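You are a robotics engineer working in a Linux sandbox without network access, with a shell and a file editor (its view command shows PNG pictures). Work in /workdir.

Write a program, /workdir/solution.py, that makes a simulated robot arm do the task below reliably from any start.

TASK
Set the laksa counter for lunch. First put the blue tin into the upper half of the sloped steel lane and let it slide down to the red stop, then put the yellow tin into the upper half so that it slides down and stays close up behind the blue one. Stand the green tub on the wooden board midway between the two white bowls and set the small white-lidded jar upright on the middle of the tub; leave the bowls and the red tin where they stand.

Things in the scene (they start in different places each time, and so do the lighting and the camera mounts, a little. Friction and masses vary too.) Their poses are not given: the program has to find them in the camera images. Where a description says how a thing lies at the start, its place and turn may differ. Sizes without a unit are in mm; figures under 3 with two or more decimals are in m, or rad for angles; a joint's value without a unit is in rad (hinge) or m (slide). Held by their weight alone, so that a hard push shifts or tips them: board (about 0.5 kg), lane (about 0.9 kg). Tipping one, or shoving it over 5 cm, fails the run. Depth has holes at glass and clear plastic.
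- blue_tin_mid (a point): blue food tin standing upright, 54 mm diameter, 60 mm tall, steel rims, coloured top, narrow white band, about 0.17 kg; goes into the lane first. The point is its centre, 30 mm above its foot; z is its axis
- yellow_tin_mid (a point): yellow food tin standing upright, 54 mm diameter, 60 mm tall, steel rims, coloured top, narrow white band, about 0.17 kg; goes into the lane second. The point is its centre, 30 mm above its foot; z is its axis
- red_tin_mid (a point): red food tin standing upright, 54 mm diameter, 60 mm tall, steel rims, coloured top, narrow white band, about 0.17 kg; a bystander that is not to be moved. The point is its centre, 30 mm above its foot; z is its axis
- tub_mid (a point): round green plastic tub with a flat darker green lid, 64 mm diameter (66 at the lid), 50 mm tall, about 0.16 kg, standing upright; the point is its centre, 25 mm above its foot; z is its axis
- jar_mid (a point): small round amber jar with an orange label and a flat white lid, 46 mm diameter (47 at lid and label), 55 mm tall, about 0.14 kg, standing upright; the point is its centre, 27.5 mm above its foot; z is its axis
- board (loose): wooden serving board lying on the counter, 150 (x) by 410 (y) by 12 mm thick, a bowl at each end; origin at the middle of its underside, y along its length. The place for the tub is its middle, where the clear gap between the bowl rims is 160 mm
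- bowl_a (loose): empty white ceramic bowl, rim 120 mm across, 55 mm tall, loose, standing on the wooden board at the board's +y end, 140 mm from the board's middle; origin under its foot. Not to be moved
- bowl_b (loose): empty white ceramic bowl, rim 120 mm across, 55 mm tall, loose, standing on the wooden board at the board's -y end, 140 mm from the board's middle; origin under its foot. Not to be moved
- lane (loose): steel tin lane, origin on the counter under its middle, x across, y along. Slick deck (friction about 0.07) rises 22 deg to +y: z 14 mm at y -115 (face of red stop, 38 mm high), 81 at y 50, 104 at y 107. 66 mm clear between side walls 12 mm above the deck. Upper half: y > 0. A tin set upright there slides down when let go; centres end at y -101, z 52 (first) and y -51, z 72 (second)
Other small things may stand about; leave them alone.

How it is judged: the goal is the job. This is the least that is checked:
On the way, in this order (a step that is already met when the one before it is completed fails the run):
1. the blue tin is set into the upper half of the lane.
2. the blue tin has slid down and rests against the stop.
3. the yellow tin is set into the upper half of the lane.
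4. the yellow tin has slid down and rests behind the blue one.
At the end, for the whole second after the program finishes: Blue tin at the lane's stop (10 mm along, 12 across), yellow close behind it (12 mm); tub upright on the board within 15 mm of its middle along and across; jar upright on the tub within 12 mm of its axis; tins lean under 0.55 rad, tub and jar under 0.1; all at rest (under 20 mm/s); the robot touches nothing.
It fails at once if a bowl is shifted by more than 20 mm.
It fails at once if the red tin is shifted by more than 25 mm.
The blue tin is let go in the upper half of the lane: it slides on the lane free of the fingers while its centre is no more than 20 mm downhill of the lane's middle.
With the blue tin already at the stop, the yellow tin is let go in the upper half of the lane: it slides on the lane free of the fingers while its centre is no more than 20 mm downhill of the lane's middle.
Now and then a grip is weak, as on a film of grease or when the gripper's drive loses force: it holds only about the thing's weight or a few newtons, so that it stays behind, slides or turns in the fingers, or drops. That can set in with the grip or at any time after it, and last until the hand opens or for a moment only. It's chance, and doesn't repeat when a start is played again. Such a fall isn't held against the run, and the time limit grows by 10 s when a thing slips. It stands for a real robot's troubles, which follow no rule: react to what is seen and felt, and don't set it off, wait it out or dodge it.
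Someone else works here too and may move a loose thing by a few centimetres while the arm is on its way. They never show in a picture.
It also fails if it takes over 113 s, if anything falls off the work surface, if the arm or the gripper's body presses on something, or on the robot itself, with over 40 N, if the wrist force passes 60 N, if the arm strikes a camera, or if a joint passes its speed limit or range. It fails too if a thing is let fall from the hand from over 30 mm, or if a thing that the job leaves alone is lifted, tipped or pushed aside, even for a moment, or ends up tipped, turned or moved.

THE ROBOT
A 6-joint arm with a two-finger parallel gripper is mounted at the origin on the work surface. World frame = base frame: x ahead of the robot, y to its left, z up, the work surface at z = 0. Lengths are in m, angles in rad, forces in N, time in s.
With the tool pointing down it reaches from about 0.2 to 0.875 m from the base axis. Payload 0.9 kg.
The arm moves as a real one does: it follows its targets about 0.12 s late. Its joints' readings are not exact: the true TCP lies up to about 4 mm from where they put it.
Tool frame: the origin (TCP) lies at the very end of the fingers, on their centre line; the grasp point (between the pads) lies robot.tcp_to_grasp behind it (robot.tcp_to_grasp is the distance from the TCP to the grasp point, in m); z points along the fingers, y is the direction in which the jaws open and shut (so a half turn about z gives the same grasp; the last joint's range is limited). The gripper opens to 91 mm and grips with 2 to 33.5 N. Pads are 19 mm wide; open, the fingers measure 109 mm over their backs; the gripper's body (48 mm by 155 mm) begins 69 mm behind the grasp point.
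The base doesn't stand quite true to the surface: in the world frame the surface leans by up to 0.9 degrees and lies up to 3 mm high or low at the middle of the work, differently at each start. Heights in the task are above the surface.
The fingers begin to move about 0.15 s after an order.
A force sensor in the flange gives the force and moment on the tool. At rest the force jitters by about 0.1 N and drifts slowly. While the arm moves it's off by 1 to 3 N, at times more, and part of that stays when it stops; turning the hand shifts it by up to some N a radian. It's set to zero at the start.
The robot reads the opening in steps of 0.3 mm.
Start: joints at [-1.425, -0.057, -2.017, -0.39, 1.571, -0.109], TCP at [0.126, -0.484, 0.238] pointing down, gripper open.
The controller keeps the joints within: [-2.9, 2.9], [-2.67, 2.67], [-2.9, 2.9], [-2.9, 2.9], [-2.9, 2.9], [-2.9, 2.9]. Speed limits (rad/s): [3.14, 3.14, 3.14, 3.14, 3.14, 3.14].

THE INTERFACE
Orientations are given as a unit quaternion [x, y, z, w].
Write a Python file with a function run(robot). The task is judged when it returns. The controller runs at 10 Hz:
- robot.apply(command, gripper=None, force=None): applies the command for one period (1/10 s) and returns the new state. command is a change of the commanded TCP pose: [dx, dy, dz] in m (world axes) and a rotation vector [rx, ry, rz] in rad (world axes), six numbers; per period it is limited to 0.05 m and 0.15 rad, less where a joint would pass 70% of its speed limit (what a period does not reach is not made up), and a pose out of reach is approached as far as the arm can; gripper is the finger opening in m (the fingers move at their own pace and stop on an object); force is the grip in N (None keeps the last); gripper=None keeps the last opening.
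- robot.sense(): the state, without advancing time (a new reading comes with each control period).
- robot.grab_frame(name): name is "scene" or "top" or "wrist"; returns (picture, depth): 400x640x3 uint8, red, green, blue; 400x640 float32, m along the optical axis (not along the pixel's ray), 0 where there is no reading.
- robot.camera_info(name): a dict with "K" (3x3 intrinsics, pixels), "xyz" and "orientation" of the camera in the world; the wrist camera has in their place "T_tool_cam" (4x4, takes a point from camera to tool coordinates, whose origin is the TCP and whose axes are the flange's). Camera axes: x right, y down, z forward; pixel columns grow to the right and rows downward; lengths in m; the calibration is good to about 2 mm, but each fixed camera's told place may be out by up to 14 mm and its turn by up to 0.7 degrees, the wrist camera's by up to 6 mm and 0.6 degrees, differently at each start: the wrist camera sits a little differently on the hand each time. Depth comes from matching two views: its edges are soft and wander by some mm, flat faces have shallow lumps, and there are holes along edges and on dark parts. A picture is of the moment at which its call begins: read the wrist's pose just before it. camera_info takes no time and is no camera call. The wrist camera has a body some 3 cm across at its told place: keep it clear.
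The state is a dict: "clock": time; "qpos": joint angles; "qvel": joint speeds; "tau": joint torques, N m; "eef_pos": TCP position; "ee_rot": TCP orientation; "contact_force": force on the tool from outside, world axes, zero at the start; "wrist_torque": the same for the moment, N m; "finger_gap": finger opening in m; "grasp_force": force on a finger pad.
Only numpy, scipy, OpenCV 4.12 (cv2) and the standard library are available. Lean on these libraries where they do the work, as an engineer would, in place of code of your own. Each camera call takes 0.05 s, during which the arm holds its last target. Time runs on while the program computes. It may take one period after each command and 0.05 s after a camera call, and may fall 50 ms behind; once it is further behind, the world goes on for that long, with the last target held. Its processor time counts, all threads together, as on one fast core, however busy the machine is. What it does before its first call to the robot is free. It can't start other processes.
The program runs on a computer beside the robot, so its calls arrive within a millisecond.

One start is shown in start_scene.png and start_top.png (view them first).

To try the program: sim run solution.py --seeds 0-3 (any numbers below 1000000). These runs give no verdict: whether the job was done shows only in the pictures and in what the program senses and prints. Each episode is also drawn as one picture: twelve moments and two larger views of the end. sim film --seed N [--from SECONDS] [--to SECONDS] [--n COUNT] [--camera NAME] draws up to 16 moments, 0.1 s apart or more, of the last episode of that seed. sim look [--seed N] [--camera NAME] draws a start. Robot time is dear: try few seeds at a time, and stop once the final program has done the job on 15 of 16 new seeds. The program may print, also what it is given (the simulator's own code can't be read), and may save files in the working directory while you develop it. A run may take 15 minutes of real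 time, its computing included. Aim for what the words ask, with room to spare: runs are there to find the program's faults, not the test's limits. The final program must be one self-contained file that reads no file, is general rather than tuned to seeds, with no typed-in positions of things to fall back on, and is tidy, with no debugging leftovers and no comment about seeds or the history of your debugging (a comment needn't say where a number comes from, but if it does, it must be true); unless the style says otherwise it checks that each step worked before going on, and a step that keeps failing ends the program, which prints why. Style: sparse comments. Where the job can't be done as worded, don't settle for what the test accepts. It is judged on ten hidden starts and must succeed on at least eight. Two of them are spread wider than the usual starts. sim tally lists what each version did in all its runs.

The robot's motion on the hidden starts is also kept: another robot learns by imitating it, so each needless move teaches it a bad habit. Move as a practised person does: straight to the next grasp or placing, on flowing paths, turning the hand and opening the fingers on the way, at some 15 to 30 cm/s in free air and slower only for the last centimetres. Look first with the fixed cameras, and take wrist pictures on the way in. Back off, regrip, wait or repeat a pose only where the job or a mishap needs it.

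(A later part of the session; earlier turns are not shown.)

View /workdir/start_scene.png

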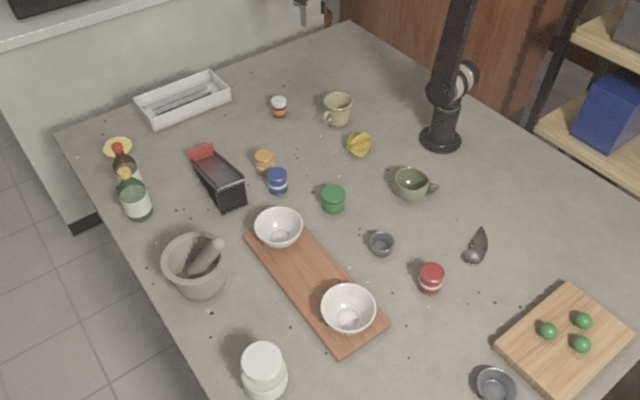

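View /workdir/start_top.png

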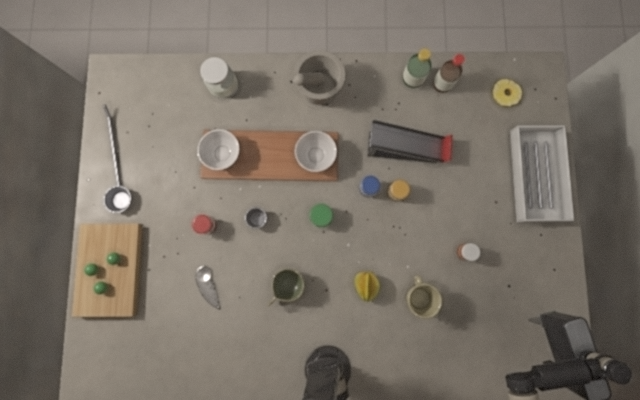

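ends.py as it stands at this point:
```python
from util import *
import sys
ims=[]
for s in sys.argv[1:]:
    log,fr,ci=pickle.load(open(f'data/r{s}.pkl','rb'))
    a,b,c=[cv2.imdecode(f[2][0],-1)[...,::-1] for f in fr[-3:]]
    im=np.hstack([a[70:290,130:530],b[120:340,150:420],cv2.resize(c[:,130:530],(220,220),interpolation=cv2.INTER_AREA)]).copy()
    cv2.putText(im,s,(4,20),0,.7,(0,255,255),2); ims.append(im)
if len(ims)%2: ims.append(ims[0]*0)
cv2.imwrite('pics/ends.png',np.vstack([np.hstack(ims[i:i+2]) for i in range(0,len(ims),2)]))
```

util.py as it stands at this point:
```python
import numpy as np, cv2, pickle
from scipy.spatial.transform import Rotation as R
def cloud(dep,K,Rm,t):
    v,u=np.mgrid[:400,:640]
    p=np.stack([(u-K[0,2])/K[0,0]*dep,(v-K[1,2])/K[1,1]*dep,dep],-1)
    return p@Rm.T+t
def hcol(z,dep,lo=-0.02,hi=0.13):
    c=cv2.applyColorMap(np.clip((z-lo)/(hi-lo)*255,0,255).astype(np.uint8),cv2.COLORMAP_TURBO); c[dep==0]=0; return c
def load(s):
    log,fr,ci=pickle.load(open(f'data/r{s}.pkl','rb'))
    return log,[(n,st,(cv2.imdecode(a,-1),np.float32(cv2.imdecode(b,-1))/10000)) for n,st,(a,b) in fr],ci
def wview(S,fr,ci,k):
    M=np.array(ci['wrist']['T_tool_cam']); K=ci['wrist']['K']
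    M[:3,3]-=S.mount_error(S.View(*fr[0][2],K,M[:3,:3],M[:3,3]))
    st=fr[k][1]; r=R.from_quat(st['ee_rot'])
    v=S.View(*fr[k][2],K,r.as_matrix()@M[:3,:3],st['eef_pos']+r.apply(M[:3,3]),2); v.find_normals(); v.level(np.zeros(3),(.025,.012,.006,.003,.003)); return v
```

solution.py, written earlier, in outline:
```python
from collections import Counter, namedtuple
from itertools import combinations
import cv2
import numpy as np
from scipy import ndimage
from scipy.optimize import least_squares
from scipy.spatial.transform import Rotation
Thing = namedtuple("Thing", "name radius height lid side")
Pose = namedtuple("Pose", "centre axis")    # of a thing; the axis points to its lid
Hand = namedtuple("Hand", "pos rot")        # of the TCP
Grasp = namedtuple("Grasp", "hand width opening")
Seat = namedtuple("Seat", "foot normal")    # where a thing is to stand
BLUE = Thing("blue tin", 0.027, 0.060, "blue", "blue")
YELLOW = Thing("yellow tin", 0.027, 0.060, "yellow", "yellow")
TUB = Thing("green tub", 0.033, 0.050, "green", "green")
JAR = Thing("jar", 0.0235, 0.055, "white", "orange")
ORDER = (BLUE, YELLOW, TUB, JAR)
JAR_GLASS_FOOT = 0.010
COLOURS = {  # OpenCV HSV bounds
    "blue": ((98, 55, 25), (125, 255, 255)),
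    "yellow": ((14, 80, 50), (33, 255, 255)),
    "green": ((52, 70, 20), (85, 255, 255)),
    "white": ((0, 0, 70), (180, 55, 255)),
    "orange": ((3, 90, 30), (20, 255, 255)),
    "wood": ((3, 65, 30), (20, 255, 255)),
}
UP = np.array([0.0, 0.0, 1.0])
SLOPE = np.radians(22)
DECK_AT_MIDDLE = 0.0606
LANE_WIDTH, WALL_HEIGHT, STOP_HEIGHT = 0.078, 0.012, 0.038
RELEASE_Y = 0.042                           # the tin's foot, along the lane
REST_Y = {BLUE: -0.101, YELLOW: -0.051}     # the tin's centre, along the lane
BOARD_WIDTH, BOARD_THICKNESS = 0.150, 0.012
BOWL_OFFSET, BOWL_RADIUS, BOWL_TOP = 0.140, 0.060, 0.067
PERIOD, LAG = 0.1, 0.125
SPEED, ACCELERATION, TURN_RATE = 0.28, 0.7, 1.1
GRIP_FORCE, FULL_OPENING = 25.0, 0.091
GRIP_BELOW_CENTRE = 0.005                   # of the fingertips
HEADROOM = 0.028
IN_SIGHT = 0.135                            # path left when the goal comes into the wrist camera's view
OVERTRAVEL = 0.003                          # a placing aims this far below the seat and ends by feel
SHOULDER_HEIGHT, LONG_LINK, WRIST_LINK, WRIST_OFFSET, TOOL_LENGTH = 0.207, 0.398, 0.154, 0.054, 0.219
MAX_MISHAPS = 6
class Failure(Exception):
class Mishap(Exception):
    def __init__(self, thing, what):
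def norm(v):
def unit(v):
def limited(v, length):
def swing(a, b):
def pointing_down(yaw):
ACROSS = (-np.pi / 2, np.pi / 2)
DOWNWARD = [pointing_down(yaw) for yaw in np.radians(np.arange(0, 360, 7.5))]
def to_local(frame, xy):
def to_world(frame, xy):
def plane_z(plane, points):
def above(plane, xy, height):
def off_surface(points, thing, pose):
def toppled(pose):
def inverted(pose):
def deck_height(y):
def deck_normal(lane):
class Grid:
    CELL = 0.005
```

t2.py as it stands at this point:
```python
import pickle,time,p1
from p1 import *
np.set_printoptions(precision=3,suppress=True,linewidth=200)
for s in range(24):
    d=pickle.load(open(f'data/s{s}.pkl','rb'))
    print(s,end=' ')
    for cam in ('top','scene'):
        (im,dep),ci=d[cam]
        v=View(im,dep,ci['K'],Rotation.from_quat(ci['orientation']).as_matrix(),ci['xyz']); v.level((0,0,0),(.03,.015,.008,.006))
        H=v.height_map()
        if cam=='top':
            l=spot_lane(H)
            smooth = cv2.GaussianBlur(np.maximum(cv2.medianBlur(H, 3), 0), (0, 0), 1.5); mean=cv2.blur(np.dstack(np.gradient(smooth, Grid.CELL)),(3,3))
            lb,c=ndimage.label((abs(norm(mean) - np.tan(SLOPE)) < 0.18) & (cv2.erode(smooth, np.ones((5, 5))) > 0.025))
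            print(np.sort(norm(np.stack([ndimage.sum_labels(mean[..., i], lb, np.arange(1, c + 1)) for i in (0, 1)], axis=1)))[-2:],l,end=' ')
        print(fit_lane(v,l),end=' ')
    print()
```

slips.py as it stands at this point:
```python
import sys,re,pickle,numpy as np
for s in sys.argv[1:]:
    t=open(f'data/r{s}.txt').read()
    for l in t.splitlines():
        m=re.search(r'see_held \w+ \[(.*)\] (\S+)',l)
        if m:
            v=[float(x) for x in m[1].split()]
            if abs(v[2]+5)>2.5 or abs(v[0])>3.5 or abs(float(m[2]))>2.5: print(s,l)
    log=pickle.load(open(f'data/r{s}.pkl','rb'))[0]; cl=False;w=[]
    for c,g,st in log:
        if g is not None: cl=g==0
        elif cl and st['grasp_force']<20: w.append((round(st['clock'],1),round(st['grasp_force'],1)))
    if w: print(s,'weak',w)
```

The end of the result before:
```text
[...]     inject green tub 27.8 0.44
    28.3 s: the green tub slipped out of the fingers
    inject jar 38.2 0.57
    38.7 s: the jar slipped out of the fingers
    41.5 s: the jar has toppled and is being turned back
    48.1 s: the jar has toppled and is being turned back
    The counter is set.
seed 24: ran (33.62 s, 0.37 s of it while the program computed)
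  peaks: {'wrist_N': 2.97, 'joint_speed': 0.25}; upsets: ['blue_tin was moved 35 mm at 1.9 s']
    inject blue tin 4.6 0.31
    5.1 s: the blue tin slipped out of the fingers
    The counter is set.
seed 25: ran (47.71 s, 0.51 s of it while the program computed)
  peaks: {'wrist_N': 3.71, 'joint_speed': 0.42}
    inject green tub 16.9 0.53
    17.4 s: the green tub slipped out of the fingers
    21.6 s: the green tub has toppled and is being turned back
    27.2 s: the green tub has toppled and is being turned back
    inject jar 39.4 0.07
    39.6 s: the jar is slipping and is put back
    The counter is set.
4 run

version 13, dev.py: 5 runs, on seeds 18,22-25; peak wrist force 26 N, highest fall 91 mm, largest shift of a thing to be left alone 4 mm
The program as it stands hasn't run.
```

```bash
cd /workdir; python3 ends.py 18 22 23 24 25; cat > light.py <<'E'
from util import *
import solution as S,re
G=[(.6,.6,.6),(1.4,1.4,1.4),(1.1,1,.86),(.9,1,1.12),(.95,1.06,.95),(1.05,.95,1.05)]
def tint(im,g): return np.uint8(np.clip(im*np.array(g),0,255))
for s in range(24):
    d=pickle.load(open(f'data/s{s}.pkl','rb')); (im,dep),ci=d['top']
    def go(g):
        v=S.View(tint(im,g),dep,ci['K'],R.from_quat(ci['orientation']).as_matrix(),ci['xyz']); v.level(np.zeros(3),(.035,.015,.008,.006)); return S.spot_all(v)
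    a=go((1,1,1)); assert len(a)==6,s
    for g in G:
        b=go(g); bad=[(n,n in b) for n in a if n not in b or S.norm(a[n][:2]-b[n][:2])>.008]
        if bad: print('top',s,g,bad)
T={t.name:t for t in S.ORDER}; n=0
for s in range(7,15):
    log,fr,ci=load(s)
    for k,nm,c in re.findall(r'f(\d+) see_thing ([a-z ]+) True \[(.*?)\]',open(f'data/r{s}.txt').read()):
        k=int(k); f=fr[k]; c=np.array(c.split(),float)/1e3
        for g in G:
            fr[k]=(f[0],f[1],(tint(f[2][0],g),f[2][1])); n+=1
            if not S.fit_lid(wview(S,fr,ci,k),T[nm],S.Pose(c,S.UP),.08): print('wrist',s,k,nm,g)
print(n)
E
python3 light.py; sed -n '/^# ----* job/,$p' solution.py
```

View /workdir/pics/ends.png

```text
top 0 (1.1, 1, 0.86) [('jar', False), ('lane', True)]
top 1 (1.1, 1, 0.86) [('jar', False), ('lane', True)]
top 2 (0.6, 0.6, 0.6) [('board', True)]
top 2 (1.1, 1, 0.86) [('jar', False), ('lane', True)]
top 2 (1.05, 0.95, 1.05) [('board', True)]
top 3 (1.1, 1, 0.86) [('jar', False), ('lane', True)]
top 4 (1.1, 1, 0.86) [('jar', False), ('lane', True)]
top 5 (1.1, 1, 0.86) [('yellow tin', False), ('green tub', False), ('jar', False), ('lane', True)]
top 6 (1.1, 1, 0.86) [('blue tin', False), ('green tub', False), ('jar', True), ('lane', True)]
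top 7 (1.1, 1, 0.86) [('blue tin', False), ('green tub', False), ('jar', False), ('lane', True)]
top 8 (1.1, 1, 0.86) [('jar', False), ('lane', True)]
top 9 (1.1, 1, 0.86) [('yellow tin', False), ('green tub', False), ('jar', False), ('lane', True)]
top 9 (1.05, 0.95, 1.05) [('green tub', False)]
top 10 (1.1, 1, 0.86) [('green tub', False), ('jar', False), ('lane', True)]
top 11 (1.1, 1, 0.86) [('jar', False), ('lane', True)]
top 12 (1.1, 1, 0.86) [('blue tin', False), ('yellow tin', False), ('green tub', False), ('jar', False), ('lane', True)]
top 13 (1.1, 1, 0.86) [('blue tin', False), ('jar', True), ('lane', True)]
top 14 (1.1, 1, 0.86) [('jar', False), ('lane', True)]
top 15 (0.6, 0.6, 0.6) [('board', True)]
top 15 (1.4, 1.4, 1.4) [('board', True)]
top 15 (1.1, 1, 0.86) [('blue tin', False), ('green tub', False), ('jar', True), ('lane', True), ('board', True)]
top 15 (0.95, 1.06, 0.95) [('board', True)]
top 15 (1.05, 0.95, 1.05) [('green tub', False)]
top 16 (1.1, 1, 0.86) [('jar', False), ('lane', True)]
top 17 (1.1, 1, 0.86) [('blue tin', False), ('jar', True), ('lane', True)]
top 17 (0.9, 1, 1.12) [('board', True)]
top 17 (0.95, 1.06, 0.95) [('board', True)]
top 18 (1.1, 1, 0.86) [('blue tin', False), ('jar', False), ('lane', True)]
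top 19 (1.1, 1, 0.86) [('green tub', False), ('jar', False), ('lane', True)]
top 19 (1.05, 0.95, 1.05) [('green tub', False)]
top 20 (1.1, 1, 0.86) [('green tub', False), ('jar', False), ('lane', True)]
top 20 (1.05, 0.95, 1.05) [('green tub', False)]
top 21 (1.1, 1, 0.86) [('blue tin', False), ('jar', True), ('lane', True)]
top 22 (1.1, 1, 0.86) [('jar', False), ('lane', True)]
top 23 (1.1, 1, 0.86) [('jar', False), ('lane', True)]
wrist 7 24 jar (1.1, 1, 0.86)
wrist 7 25 jar (1.1, 1, 0.86)
wrist 7 26 jar (1.1, 1, 0.86)
wrist 7 30 jar (1.1, 1, 0.86)
wrist 8 4 blue tin (1.1, 1, 0.86)
wrist 8 5 blue tin (1.1, 1, 0.86)
wrist 8 6 blue tin (1.1, 1, 0.86)
wrist 8 11 yellow tin (0.9, 1, 1.12)
wrist 8 11 yellow tin (1.05, 0.95, 1.05)
wrist 8 18 green tub (1.1, 1, 0.86)
wrist 8 18 green tub (1.05, 0.95, 1.05)
wrist 8 19 green tub (1.1, 1, 0.86)
wrist 8 19 green tub (1.05, 0.95, 1.05)
wrist 8 20 green tub (1.1, 1, 0.86)
wrist 8 20 green tub (1.05, 0.95, 1.05)
wrist 8 25 jar (1.1, 1, 0.86)
wrist 8 26 jar (1.1, 1, 0.86)
wrist 8 27 jar (1.1, 1, 0.86)
wrist 8 32 jar (1.1, 1, 0.86)
wrist 9 3 blue tin (1.1, 1, 0.86)
wrist 9 4 blue tin (1.1, 1, 0.86)
wrist 9 5 blue tin (1.1, 1, 0.86)
wrist 9 23 green tub (1.1, 1, 0.86)
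wrist 9 23 green tub (1.05, 0.95, 1.05)
wrist 9 24 jar (1.1, 1, 0.86)
wrist 9 25 jar (1.1, 1, 0.86)
wrist 9 26 jar (1.1, 1, 0.86)
wrist 9 29 green tub (1.1, 1, 0.86)
wrist 9 30 jar (1.1, 1, 0.86)
wrist 10 3 blue tin (1.1, 1, 0.86)
wrist 10 4 blue tin (1.1, 1, 0.86)
wrist 10 10 yellow tin (0.9, 1, 1.12)
wrist 10 11 yellow tin (0.9, 1, 1.12)
wrist 10 12 yellow tin (0.9, 1, 1.12)
wrist 10 17 green tub (1.1, 1, 0.86)
wrist 10 17 green tub (1.05, 0.95, 1.05)
wrist 10 18 green tub (1.1, 1, 0.86)
wrist 10 18 green tub (1.05, 0.95, 1.05)
wrist 10 19 green tub (1.1, 1, 0.86)
wrist 10 19 green tub (1.05, 0.95, 1.05)
wrist 10 23 green tub (1.1, 1, 0.86)
wrist 10 23 green tub (1.05, 0.95, 1.05)
wrist 10 24 jar (1.1, 1, 0.86)
wrist 10 25 jar (1.1, 1, 0.86)
wrist 10 26 jar (1.1, 1, 0.86)
wrist 10 30 green tub (1.1, 1, 0.86)
wrist 10 31 jar (1.1, 1, 0.86)
wrist 11 4 blue tin (1.1, 1, 0.86)
wrist 11 5 blue tin (1.1, 1, 0.86)
wrist 11 6 blue tin (1.1, 1, 0.86)
wrist 11 25 jar (1.1, 1, 0.86)
wrist 11 26 jar (1.1, 1, 0.86)
wrist 11 27 jar (1.1, 1, 0.86)
wrist 11 31 jar (1.1, 1, 0.86)
wrist 12 24 jar (1.1, 1, 0.86)
wrist 12 25 jar (1.1, 1, 0.86)
wrist 12 26 jar (1.1, 1, 0.86)
wrist 12 30 jar (1.1, 1, 0.86)
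wrist 13 23 green tub (1.1, 1, 0.86)
wrist 13 23 green tub (1.05, 0.95, 1.05)
wrist 13 24 jar (1.1, 1, 0.86)
wrist 13 25 jar (1.1, 1, 0.86)
wrist 13 26 jar (1.1, 1, 0.86)
wrist 13 30 green tub (1.1, 1, 0.86)
wrist 13 31 jar (1.1, 1, 0.86)
wrist 14 3 blue tin (1.1, 1, 0.86)
wrist 14 4 blue tin (1.1, 1, 0.86)
wrist 14 12 yellow tin (0.9, 1, 1.12)
wrist 14 12 yellow tin (1.05, 0.95, 1.05)
wrist 14 24 jar (1.1, 1, 0.86)
wrist 14 25 jar (1.1, 1, 0.86)
wrist 14 26 jar (1.1, 1, 0.86)
wrist 14 30 jar (1.1, 1, 0.86)
744
# --------------------------------------------------------------------- job

class Job:
    def __init__(self, robot):
        self.robot = robot
        self.arm = Arm(robot)
        info = robot.camera_info("wrist")
        self.K, self.mount = info["K"], np.array(info["T_tool_cam"])
        self.mount[:3, 3] -= mount_error(View(*robot.grab_frame("wrist"), self.K, self.mount[:3, :3], self.mount[:3, 3]))
        self.near_map = np.full(Grid.SHAPE, -np.inf, np.float32)    # heights seen from the wrist
        self.top_errors = {}                                        # wrist fix minus top-camera fix
        self.counter = np.zeros(3)
        self.poses, self.fixes = {}, {}
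        self.held = None                                            # pose in tool coordinates
        self.home = None                                            # seat the held thing was taken from
        self.width = 0.0                                            # of the grasp last aimed at
        self.unchecked = None                                       # let go, not yet seen in its place
        self.released = set()                                       # let go at their proper seats
        self.astride = False                                        # the open fingers stand beside a thing
        self.lane_turns = ACROSS                                    # narrowed to one at the first use
        self.mishaps = Counter()
        self.survey()

    # Looking

    def fixed_view(self, name):
        info = self.robot.camera_info(name)
        view = View(*self.robot.grab_frame(name), info["K"], Rotation.from_quat(info["orientation"]).as_matrix(), info["xyz"])
        view.level(np.zeros(3), (0.035, 0.015, 0.008, 0.006))
        return view

    def wrist_view(self):
        pos, rot = self.arm.hand
        view = View(*self.robot.grab_frame("wrist"), self.K, rot.as_matrix() @ self.mount[:3, :3],
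                    pos + rot.apply(self.mount[:3, 3]), stride=2)
        view.find_normals()
        view.level(self.counter, (0.025, 0.012, 0.006, 0.003, 0.003))
        self.counter = view.counter
        x, y, z = np.moveaxis((view.points - np.float32(pos)) @ np.float32(rot.as_matrix()), -1, 0)
        own = (abs(x) < 0.02) & (abs(abs(y) - self.arm.gap / 2 - 0.005) < 0.012) & (z < 0.008)
        own |= (abs(x) < 0.045) & (abs(y) < 0.09) & (z < -0.055)
        if self.held:
            own |= (np.hypot(x, y) < 0.055) & (z < self.held.centre[2] + 0.045)
        heights = view.height_map(cv2.dilate(np.uint8(own & view.valid), np.ones((9, 9))) == 0)
        self.near_map = np.where(np.isfinite(heights), heights, self.near_map)
        return view

    def survey(self):
        """Finds everything from above; the scene camera is matched to that and fills in what is missing."""
        views = {camera: self.fixed_view(camera) for camera in ("top", "scene")}
        self.far_map = np.maximum(views["top"].height_map(), 0)
        self.spots, oblique = (spot_all(view) for view in views.values())
        shifts = [self.spots[name][:2] - spot[:2] for name, spot in oblique.items() if name in self.spots]
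        self.to_top = {"top": np.zeros(2), "scene": np.median(shifts or [np.zeros(2)], axis=0)}
        for name, spot in oblique.items():
            self.spots.setdefault(name, np.r_[spot[:2] + self.to_top["scene"], spot[2:]])
        self.first_views = views
        for name in ("lane", "board", *(thing.name for thing in ORDER)):
            if name not in self.spots:
                raise Failure(f"cannot find the {name}")

    def top_error(self):
        errors = list(self.top_errors.values())
        return np.median(errors + [np.zeros(2)] * (1 - len(errors) % 2), axis=0)

    def note(self, name, xy):
        error = xy - self.spots[name][:2]
        if norm(error) < 0.028:
            self.top_errors.setdefault(name, error)

    def pose(self, thing):
        if thing in self.poses:
            return self.poses[thing]
        return Pose(above(self.counter, self.spots[thing.name] + self.top_error(), thing.height / 2), UP)

    def frame(self, name):
        """Frame of the lane or the board, and the counter's plane as it was seen there."""
        return self.fixes.get(name) or (self.spots[name] + np.r_[self.top_error(), 0], self.counter)

    def see_thing(self, view, thing, reach=0.08):
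        last = self.pose(thing)
        if inverted(last):
            pose = fit_inverted_jar(view, last.centre, reach)
        elif toppled(last):
            pose = fit_lying(view, thing, last.centre, reach)
            if pose:    # it can roll, but does not slide along its axis
                axis = pose.axis * np.sign(pose.axis @ last.axis)
                pose = Pose(pose.centre + axis * np.clip((last.centre - pose.centre) @ axis, -0.015, 0.015), axis)
        else:
            pose = fit_lid(view, thing, last, reach)
        if pose:
            self.poses[thing] = pose
            self.note(thing.name, pose.centre[:2])
        return pose is not None

    def see_fixture(self, view, name):
        frame = (fit_lane if name == "lane" else fit_board)(view, self.frame(name)[0])
        if frame is not None:
            self.fixes[name] = frame, view.counter
            self.note(name, frame[:2])
        return frame is not None

    def see_seat(self, view, thing):
        if thing is JAR:
            return self.see_thing(view, TUB)
        return self.see_fixture(view, "board" if thing is TUB else "lane")

    def see_held(self, view, thing):
        pose = fit_lid(view, thing, self.held_pose(), 0.04)
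        if pose:
            self.hold(pose)

    def hold(self, pose):
        pos, rot = self.arm.hand
        centre, axis = rot.inv().apply([pose.centre - pos, pose.axis])
        squared_by_pads = (0, 1, 0) if abs(axis[1]) > 0.7 else (1, 0, 1)
        self.held = Pose(centre * (1, 0, 1), unit(axis * squared_by_pads))

    def held_pose(self):
        pos, rot = self.arm.hand
        return Pose(pos + rot.apply(self.held.centre), rot.apply(self.held.axis))

    # Planning

    def seat(self, thing):
        if thing is JAR:
            tub = self.poses[TUB]
            return Seat(tub.centre + tub.axis * TUB.height / 2, UP)
        frame, counter = self.frame("board" if thing is TUB else "lane")
        if thing is TUB:
            return Seat(above(counter, frame[:2], BOARD_THICKNESS), UP)
        return Seat(above(counter, to_world(frame, (0, RELEASE_Y)), deck_height(RELEASE_Y)), deck_normal(frame))

    def final_pose(self, thing):
        foot, normal = self.seat(thing)
        if thing in REST_Y:
            frame, counter = self.frame("lane")
            y = REST_Y[thing] + np.sin(SLOPE) * thing.height / 2
            foot = above(counter, to_world(frame, (0, y)), deck_height(y))
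        return Pose(foot + normal * thing.height / 2, normal)

    def heights(self):
        """Map of what stands on the counter. A wrist view under the lane or another tall thing does not erase it."""
        far = ndimage.shift(self.far_map, self.top_error() / Grid.CELL, order=0)
        heights = np.where(np.isfinite(self.near_map), np.maximum(self.near_map, far * (far > 0.075)), far)
        local = to_local(self.frame("lane")[0], Grid.XY)
        lane = (abs(local) < (LANE_WIDTH / 2, 0.118)).all(axis=-1)
        heights[lane] = np.maximum(heights[lane], np.maximum(deck_height(local[lane, 1]) + WALL_HEIGHT, STOP_HEIGHT))
        return cv2.medianBlur(heights, 3)

    def obstacles(self, centre, radius):
        """Points filling what stands around a place, leaving out a circle."""
        heights = self.heights()
        cells = Grid.around(centre, 0.2) & ~Grid.around(centre, radius) & (heights > 0.008)
        tops = np.c_[Grid.XY[cells], heights[cells] + plane_z(self.counter, Grid.XY[cells])]
        points = np.vstack([tops - UP * depth for depth in np.arange(0, 0.2, 0.03)])
        return points[points[:, 2] > centre[2] - 0.035]

    def grasp(self, thing, last=None):
        """Chooses how to take the thing; the last choice is kept while it has room."""
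        centre, axis = pose = self.pose(thing)
        level = np.r_[unit(axis[:2]), 0] if abs(axis[2]) < 0.75 else UP
        obstacles = self.obstacles(centre, 0.02)
        beside = off_surface(obstacles * (1, 1, 0), thing, Pose(centre * (1, 1, 0), level))
        obstacles = obstacles[beside > 0.007 + abs(axis[2]) * norm(axis[:2]) * thing.height / 3]
        neighbours = [self.arm.target] + ([last.hand] if last else [])
        if thing in REST_Y and not toppled(pose):
            neighbours.append(self.lane_hand(thing))

        grasp = None
        for width, hands in ways_to_grasp(thing, pose):
            if last and width != last.width:
                continue
            opening = opening_for(width)
            hand = last and min(hands, key=lambda h: (h.rot * last.hand.rot.inv()).magnitude() + norm(h.pos - last.hand.pos))
            if not hand or clearance(obstacles, hand, opening) < 0.006 and not toppled(pose):
                hand = roomiest(hands, neighbours, obstacles, opening - 0.01)
            if hand:
                room = clearance(obstacles, hand, opening - 0.012)
                grasp = Grasp(hand, width, opening if room > 0.01 else opening - 0.012)
                if room > 0.003:
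                    break
        if not grasp:
            raise Failure(f"the {thing.name} is out of reach")
        return grasp

    def lane_hand(self, tin):
        """Square to the deck with the jaws across it, so that the tin slides out; camera downhill if possible."""
        foot, normal = self.seat(tin)
        for turn in self.lane_turns:
            hand = Hand(foot, swing(UP, normal) * pointing_down(self.frame("lane")[0][2] + turn))
            if posture(hand)[0] or len(self.lane_turns) == 1:
                self.lane_turns = [turn]
                return hand
        raise Failure("the lane is out of reach")

    def can_stand(self):
        return self.held.axis[2] < -0.3

    def placing_hand(self, thing, seat, rot):
        """The hand pose near rot that stands the thing on a seat, or lays it down if the grip allows no more."""
        axis = rot.apply(self.held.axis if self.held.axis[2] > -np.cos(0.04) else -UP)
        if self.can_stand():
< truncated lines 313-330 >
..."""Gives the least safe height of the TCP over any points."""
        heights = self.heights()
        fingers = np.maximum(cv2.dilate(heights, Grid.ring(0, 0.06)), BLUE.height) + hanging
        cells, lift = (71, 0.02) if leaning else (41, 0.08)
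        least = np.maximum(fingers, cv2.dilate(heights, np.ones((cells, cells))) - lift) + HEADROOM
        return lambda points: least.ravel()[Grid.cells(points)] + plane_z(self.counter, points)

    def move_to(self, goal, first_leg, last_leg, hanging=0.0):
        start = self.arm.target
        leaning = max(hand.rot.apply(UP)[2] for hand in (start, goal)) > -0.87
        floor = self.floor(hanging, leaning)
        if leaning:
            first_leg, last_leg = (max(leg, floor(hand.pos) - hand.pos[2] - 0.01)
                                   for leg, hand in ((first_leg, start), (last_leg, goal)))
        path = arch(start.pos, goal.pos, floor, first_leg, last_leg)
        return Move(self.arm, goal, path, first_leg, last_leg, gentle=leaning or hanging > 0)

    # Checking

    def in_place(self, thing):
        pose, wanted = self.poses[thing], self.final_pose(thing)
        return norm(pose.centre - wanted.centre) < (0.013 if thing in REST_Y else 0.010) and pose.axis @ wanted.axis > 0.995

    def seen_in_place(self, thing, camera):
        """Whether a fixed camera shows the thing's colour just where its surface should be."""
        view = self.fixed_view(camera)
        centre, axis = self.final_pose(thing)
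        centre = centre - np.r_[self.top_error() + self.to_top[camera], plane_z(self.counter, centre)]
        colour = view.coloured(thing.side)
        points = np.c_[view.points[colour][:, :2], view.height[colour]]
        points = points[(norm(points - centre) < 0.08) & ((points - centre) @ axis > -0.015)]
        return len(points) > 60 and np.mean(abs(off_surface(points, thing, Pose(centre, axis))) < 0.012) > 0.85

    def check_last(self, cameras, last_chance=False):
        """Looks whether the thing last let go is where it belongs."""
        thing = self.unchecked
        for camera in cameras:
            if camera != "wrist":
                good = self.seen_in_place(thing, camera)
            else:
                seen = self.see_thing(self.wrist_view(), thing)
                good = seen and self.in_place(thing)
                last_chance |= seen
            if good:
                self.unchecked = None
                return
        if last_chance:
            self.unchecked = None
            raise Mishap(thing, "is not seen in its place")

    # Handling

    def gripping(self):
        return abs(self.arm.gap + 0.001 - self.width) < 0.005

    def slipping(self):
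        return self.held.centre[2] + GRIP_BELOW_CENTRE > 0.01 or self.arm.state["grasp_force"] < 0.3 * GRIP_FORCE

    def approach(self, thing):
        """Brings the open fingers around the thing, checking the last placing and aiming anew on the way."""
        arm = self.arm
        self.far_map[Grid.around(self.spots[thing.name], thing.radius + 0.012)] = 0
        depth = thing.height / 2 + GRIP_BELOW_CENTRE + 0.012 * toppled(self.pose(thing))
        first_leg, self.astride = 0.03 * self.astride, False
        grasp = self.grasp(thing)
        self.width = grasp.width
        move = self.move_to(grasp.hand, first_leg, depth + 0.012)
        check_at, check_camera = (0.17, "scene") if self.unchecked in REST_Y else (0.055, "wrist")
        looks, seen, resting = [IN_SIGHT, depth + 0.035, depth - 0.005], False, arm.force
        while not move.done:
            move.step(grasp.opening if move.gone >= 1.5 * first_leg else None)
            if norm(arm.force - resting) > 9:
                self.back_off(0.04)
                raise Mishap(thing, "could not be reached: the hand met something")
            resting += 0.25 * (arm.force - resting)
            if looks and move.left < (looks[0] if seen else IN_SIGHT):
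                looks = [left for left in looks if left <= move.left]
                aim = self.pose(thing).centre
                if self.see_thing(self.wrist_view(), thing):
                    change = self.pose(thing).centre - aim
                    seen = move.left > depth or norm(change) < 0.01
                    if move.left > depth:
                        grasp = self.grasp(thing, grasp)
                        move.goal = grasp.hand
                    elif seen:
                        move.goal = Hand(move.goal.pos + change, move.goal.rot)
                    else:
                        looks = []
                if not seen and not looks:
                    self.back_off(0.02)
                    raise Mishap(thing, "is not where it was")
            elif self.unchecked and move.gone > check_at:
                check_at = np.inf
                self.check_last([check_camera])
        if self.unchecked:
            self.check_last(["scene", "top"], last_chance=True)
        return move.goal

    def pick(self, thing):
        arm = self.arm
        hand = self.approach(thing)
        for i in range(12):
            before = arm.gap
            arm.step(hand, opening=self.width - 0.02)
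            firm = arm.state["grasp_force"] > 0.8 * GRIP_FORCE and self.gripping()
            if firm or i > 3 and before - arm.gap < 0.0005:
                break
        if not self.gripping():
            raise Mishap(thing, "was not gripped")
        centre, axis = pose = self.poses[thing]
        self.hold(pose)
        self.home = Seat(centre - UP * thing.height / 2, UP) if axis[2] > 0.99 else None
        self.released.discard(thing)
        self.near_map[Grid.around(centre, thing.radius + 0.016)] = -np.inf

    def first_goal(self, thing, seat, into_lane):
        if into_lane:
            return self.placing_hand(thing, seat, self.lane_hand(thing).rot)
        obstacles, opening = self.obstacles(seat.foot + UP * thing.height / 2, 0.06), opening_for(self.width)

        def leaves_room_to_regrip(hand):
            centre, axis = hand.rot.apply(self.held)
            regrip = roomiest(ways_to_grasp(thing, Pose(hand.pos + centre, axis))[0][1], [hand], obstacles, opening)
            return regrip and clearance(obstacles, regrip, opening) > 0.014

        hands = [self.placing_hand(thing, seat, rot) for rot in DOWNWARD]
        preferred = [] if self.can_stand() else list(filter(leaves_room_to_regrip, hands[::2]))
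        for choice in filter(None, (preferred, hands)):
            hand = roomiest(choice, [self.arm.target], obstacles, opening)
            if hand:
                return hand
        raise Failure(f"the place for the {thing.name} is out of reach")

    def carry(self, thing, aside=False):
        """Takes the held thing to its place, or to a bare patch aside, and lowers it until it is felt to stand."""
        arm = self.arm
        into_lane = thing in REST_Y and not aside
        seat = self.free_seat() if aside else self.seat(thing)
        goal = self.first_goal(thing, seat, into_lane)
        move = self.move_to(goal, 0.0 if aside and self.home else 0.02, 0.04, self.held.centre[2] + thing.height / 2)
        looks, forces = [move.left - 0.06, IN_SIGHT, 0.06], [arm.force[2]]
        seen = aside or thing is TUB or into_lane and "lane" in self.fixes
        while not move.done:
            move.step()
            if not self.gripping():
                if move.left < 0.04 and not aside:
                    self.released.add(thing)
                raise Mishap(thing, "slipped out of the fingers")
            self.poses[thing] = self.held_pose()
            over_seat = arm.hand.pos[2] - move.goal.pos[2] - OVERTRAVEL
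            if move.left > 0.04 or over_seat > 0.007:
                forces.append(arm.force[2])
            push = arm.force[2] - np.median(forces[-5:])
            if move.left < 0.04 and push > (5 if over_seat > 0.004 else 1.8):
                break
            if move.left < max(looks, default=0 if seen else np.inf):
                looks = [left for left in looks if left <= move.left]
                view = self.wrist_view()
                self.see_held(view, thing)
                if not aside and move.gone < 0.1 and self.slipping():
                    raise Mishap(thing, "is slipping and is put back")
                if not aside and move.left < 0.2 and self.see_seat(view, thing):
                    seen, seat = True, self.seat(thing)
                    if thing is JAR and not self.in_place(TUB):
                        raise Mishap(TUB, "has left its place")
                if not seen and move.left < 0.03:
                    raise Mishap(TUB if thing is JAR else thing, "has no place in sight")
                move.goal = self.placing_hand(thing, seat, self.lane_hand(thing).rot if into_lane else goal.rot)
        if push > 5:
            arm.step(Hand(np.r_[arm.target.pos[:2], arm.hand.pos[2] - 0.002], arm.target.rot))
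            self.see_held(self.wrist_view(), thing)
            if arm.hand.pos[2] - self.placing_hand(thing, seat, goal.rot).pos[2] - OVERTRAVEL > 0.008:
                if aside:
                    self.home = None
                    self.near_map[Grid.around(seat.foot, thing.radius)] = thing.height
                raise Mishap(thing, "met something above its place")

    def put_down(self, thing, aside=False):
        self.carry(thing, aside)
        self.poses[thing] = self.held_pose() if aside else self.final_pose(thing)
        self.let_go()
        self.astride = True
        if not aside:
            self.released.add(thing)
            self.unchecked = thing
        top = self.poses[thing].centre + UP * (thing.height / 2 + 0.005)
        self.near_map[Grid.around(top, thing.radius)] = top[2] - plane_z(self.counter, top)

    def let_go(self):
        for _ in range(15):
            self.arm.step(opening=opening_for(self.width))
            if self.arm.gap > self.width + 0.01:
                break
        self.held = None

    def back_off(self, height):
        self.arm.step(Hand(self.arm.hand.pos, self.arm.target.rot))
        self.rise(height)

    def rise(self, height):
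        self.astride = False
        start = self.arm.target
        goal = Hand(start.pos + UP * height, start.rot)
        Move(self.arm, goal, np.array([start.pos, goal.pos])).finish()

    # Recovering

    def hover(self, xy):
        pos = above(self.counter, xy, 0.15)
        pos[2] = max(pos[2], self.floor()(pos) + 0.03)
        hand = roomiest([Hand(pos, rot) for rot in DOWNWARD], [self.arm.target])
        if hand:
            self.move_to(hand, 0.0, 0.0).finish()

    def watch(self, thing, xy):
        """Looks for the thing near a place, standing or lying, and waits until it is still."""
        before, last = self.pose(thing), None
        for _ in range(20):
            view, centre = self.wrist_view(), above(self.counter, xy, 0.05)
            pose = fit_lid(view, thing, Pose(centre, UP), 0.2) or fit_lying(view, thing, centre, 0.2)
            pose = pose or thing is JAR and fit_inverted_jar(view, centre, 0.2)
            if not pose:
                return False
            if toppled(pose) and thing in REST_Y:    # a tin's ends look alike: take it to have toppled lid first
                lidward = before.axis if toppled(before) else (pose.centre - before.centre) * (1, 1, 0)
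                pose = Pose(pose.centre, pose.axis * np.copysign(1, pose.axis @ lidward))
            if last and norm(pose.centre - last.centre) < 0.0015:
                self.poses[thing] = pose
                return True
            last, xy = pose, pose.centre[:2]
            self.arm.step()
        return False

    def leads(self, thing, near):
        """Places where the fixed cameras show the thing's colour and nothing else accounts for it."""
        def colour_map(view):
            return view.footprint(view.coloured(thing.side) & (view.height > 0.024) & (view.height < 0.16))

        places = []
        for camera, first in self.first_views.items():
            view, shift = self.fixed_view(camera), self.to_top[camera] + self.top_error()
            known = cv2.dilate(np.uint8(colour_map(first)), np.ones((5, 5))) > 0
            known &= ~Grid.around(self.spots[thing.name] - self.to_top[camera], 0.05)
            for other in ORDER[:ORDER.index(thing)]:
                known |= Grid.around(self.poses[other].centre[:2] - shift, 0.05 if other in REST_Y else 0.02)
            places += [Grid.XY[patch].mean(axis=0) + shift for patch in patches(colour_map(view) & ~known, 8)[:1]]
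        return sorted(places, key=lambda place: norm(place - near))

    def find(self, thing):
        last = self.pose(thing).centre[:2]
        if self.watch(thing, last):
            return
        sideways = 0.2 * unit(np.array([-last[1], last[0]]))
        for vantage in (last, 0.8 * last + sideways, 0.8 * last - sideways):
            for place in self.leads(thing, last)[:2] + [vantage]:
                self.hover(limited(place, 0.8))
                if self.watch(thing, place):
                    return
        raise Failure(f"the {thing.name} cannot be found")

    def free_hand(self, thing):
        """Stops, puts down what is still held, and lifts the open fingers clear."""
        holding = self.held and self.gripping()
        self.arm.brake(None if holding else opening_for(self.width))
        if holding and self.gripping():
            self.put_down(thing, aside=True)
        else:
            self.let_go()
        pos = self.arm.target.pos
        lift = self.floor()(pos) - pos[2]
        if lift > 0.012:
            self.rise(lift)

    def count(self, mishap):
        print(f"{self.arm.clock:.1f} s: {mishap}")
        self.mishaps[mishap.thing] += 1
        if self.mishaps[mishap.thing] > MAX_MISHAPS:
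            raise Failure(f"{mishap}, after {MAX_MISHAPS} earlier mishaps with it")

    def work(self):
        index, lost = 0, None
        while index < len(ORDER):
            thing = ORDER[index]
            try:
                if lost:
                    self.free_hand(thing)
                    self.find(lost)
                    settled = self.in_place(lost) and (lost in self.released or lost not in REST_Y)
                    index, lost = ORDER.index(lost) + settled, None
                    continue
                self.pick(thing)
                if toppled(self.poses[thing]):
                    self.count(Mishap(thing, "has toppled and is being turned back"))
                    self.put_down(thing, aside=True)
                    continue
                self.put_down(thing)
                if thing is ORDER[-1]:
                    self.rise(0.07)
                    self.check_last(["wrist"], last_chance=True)
                index += 1
            except Mishap as mishap:
                self.count(mishap)
                lost = mishap.thing


def run(robot):
    try:
        Job(robot).work()
        print("The counter is set.")
    except Failure as failure:
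        print(f"Stopped: {failure}.")
```

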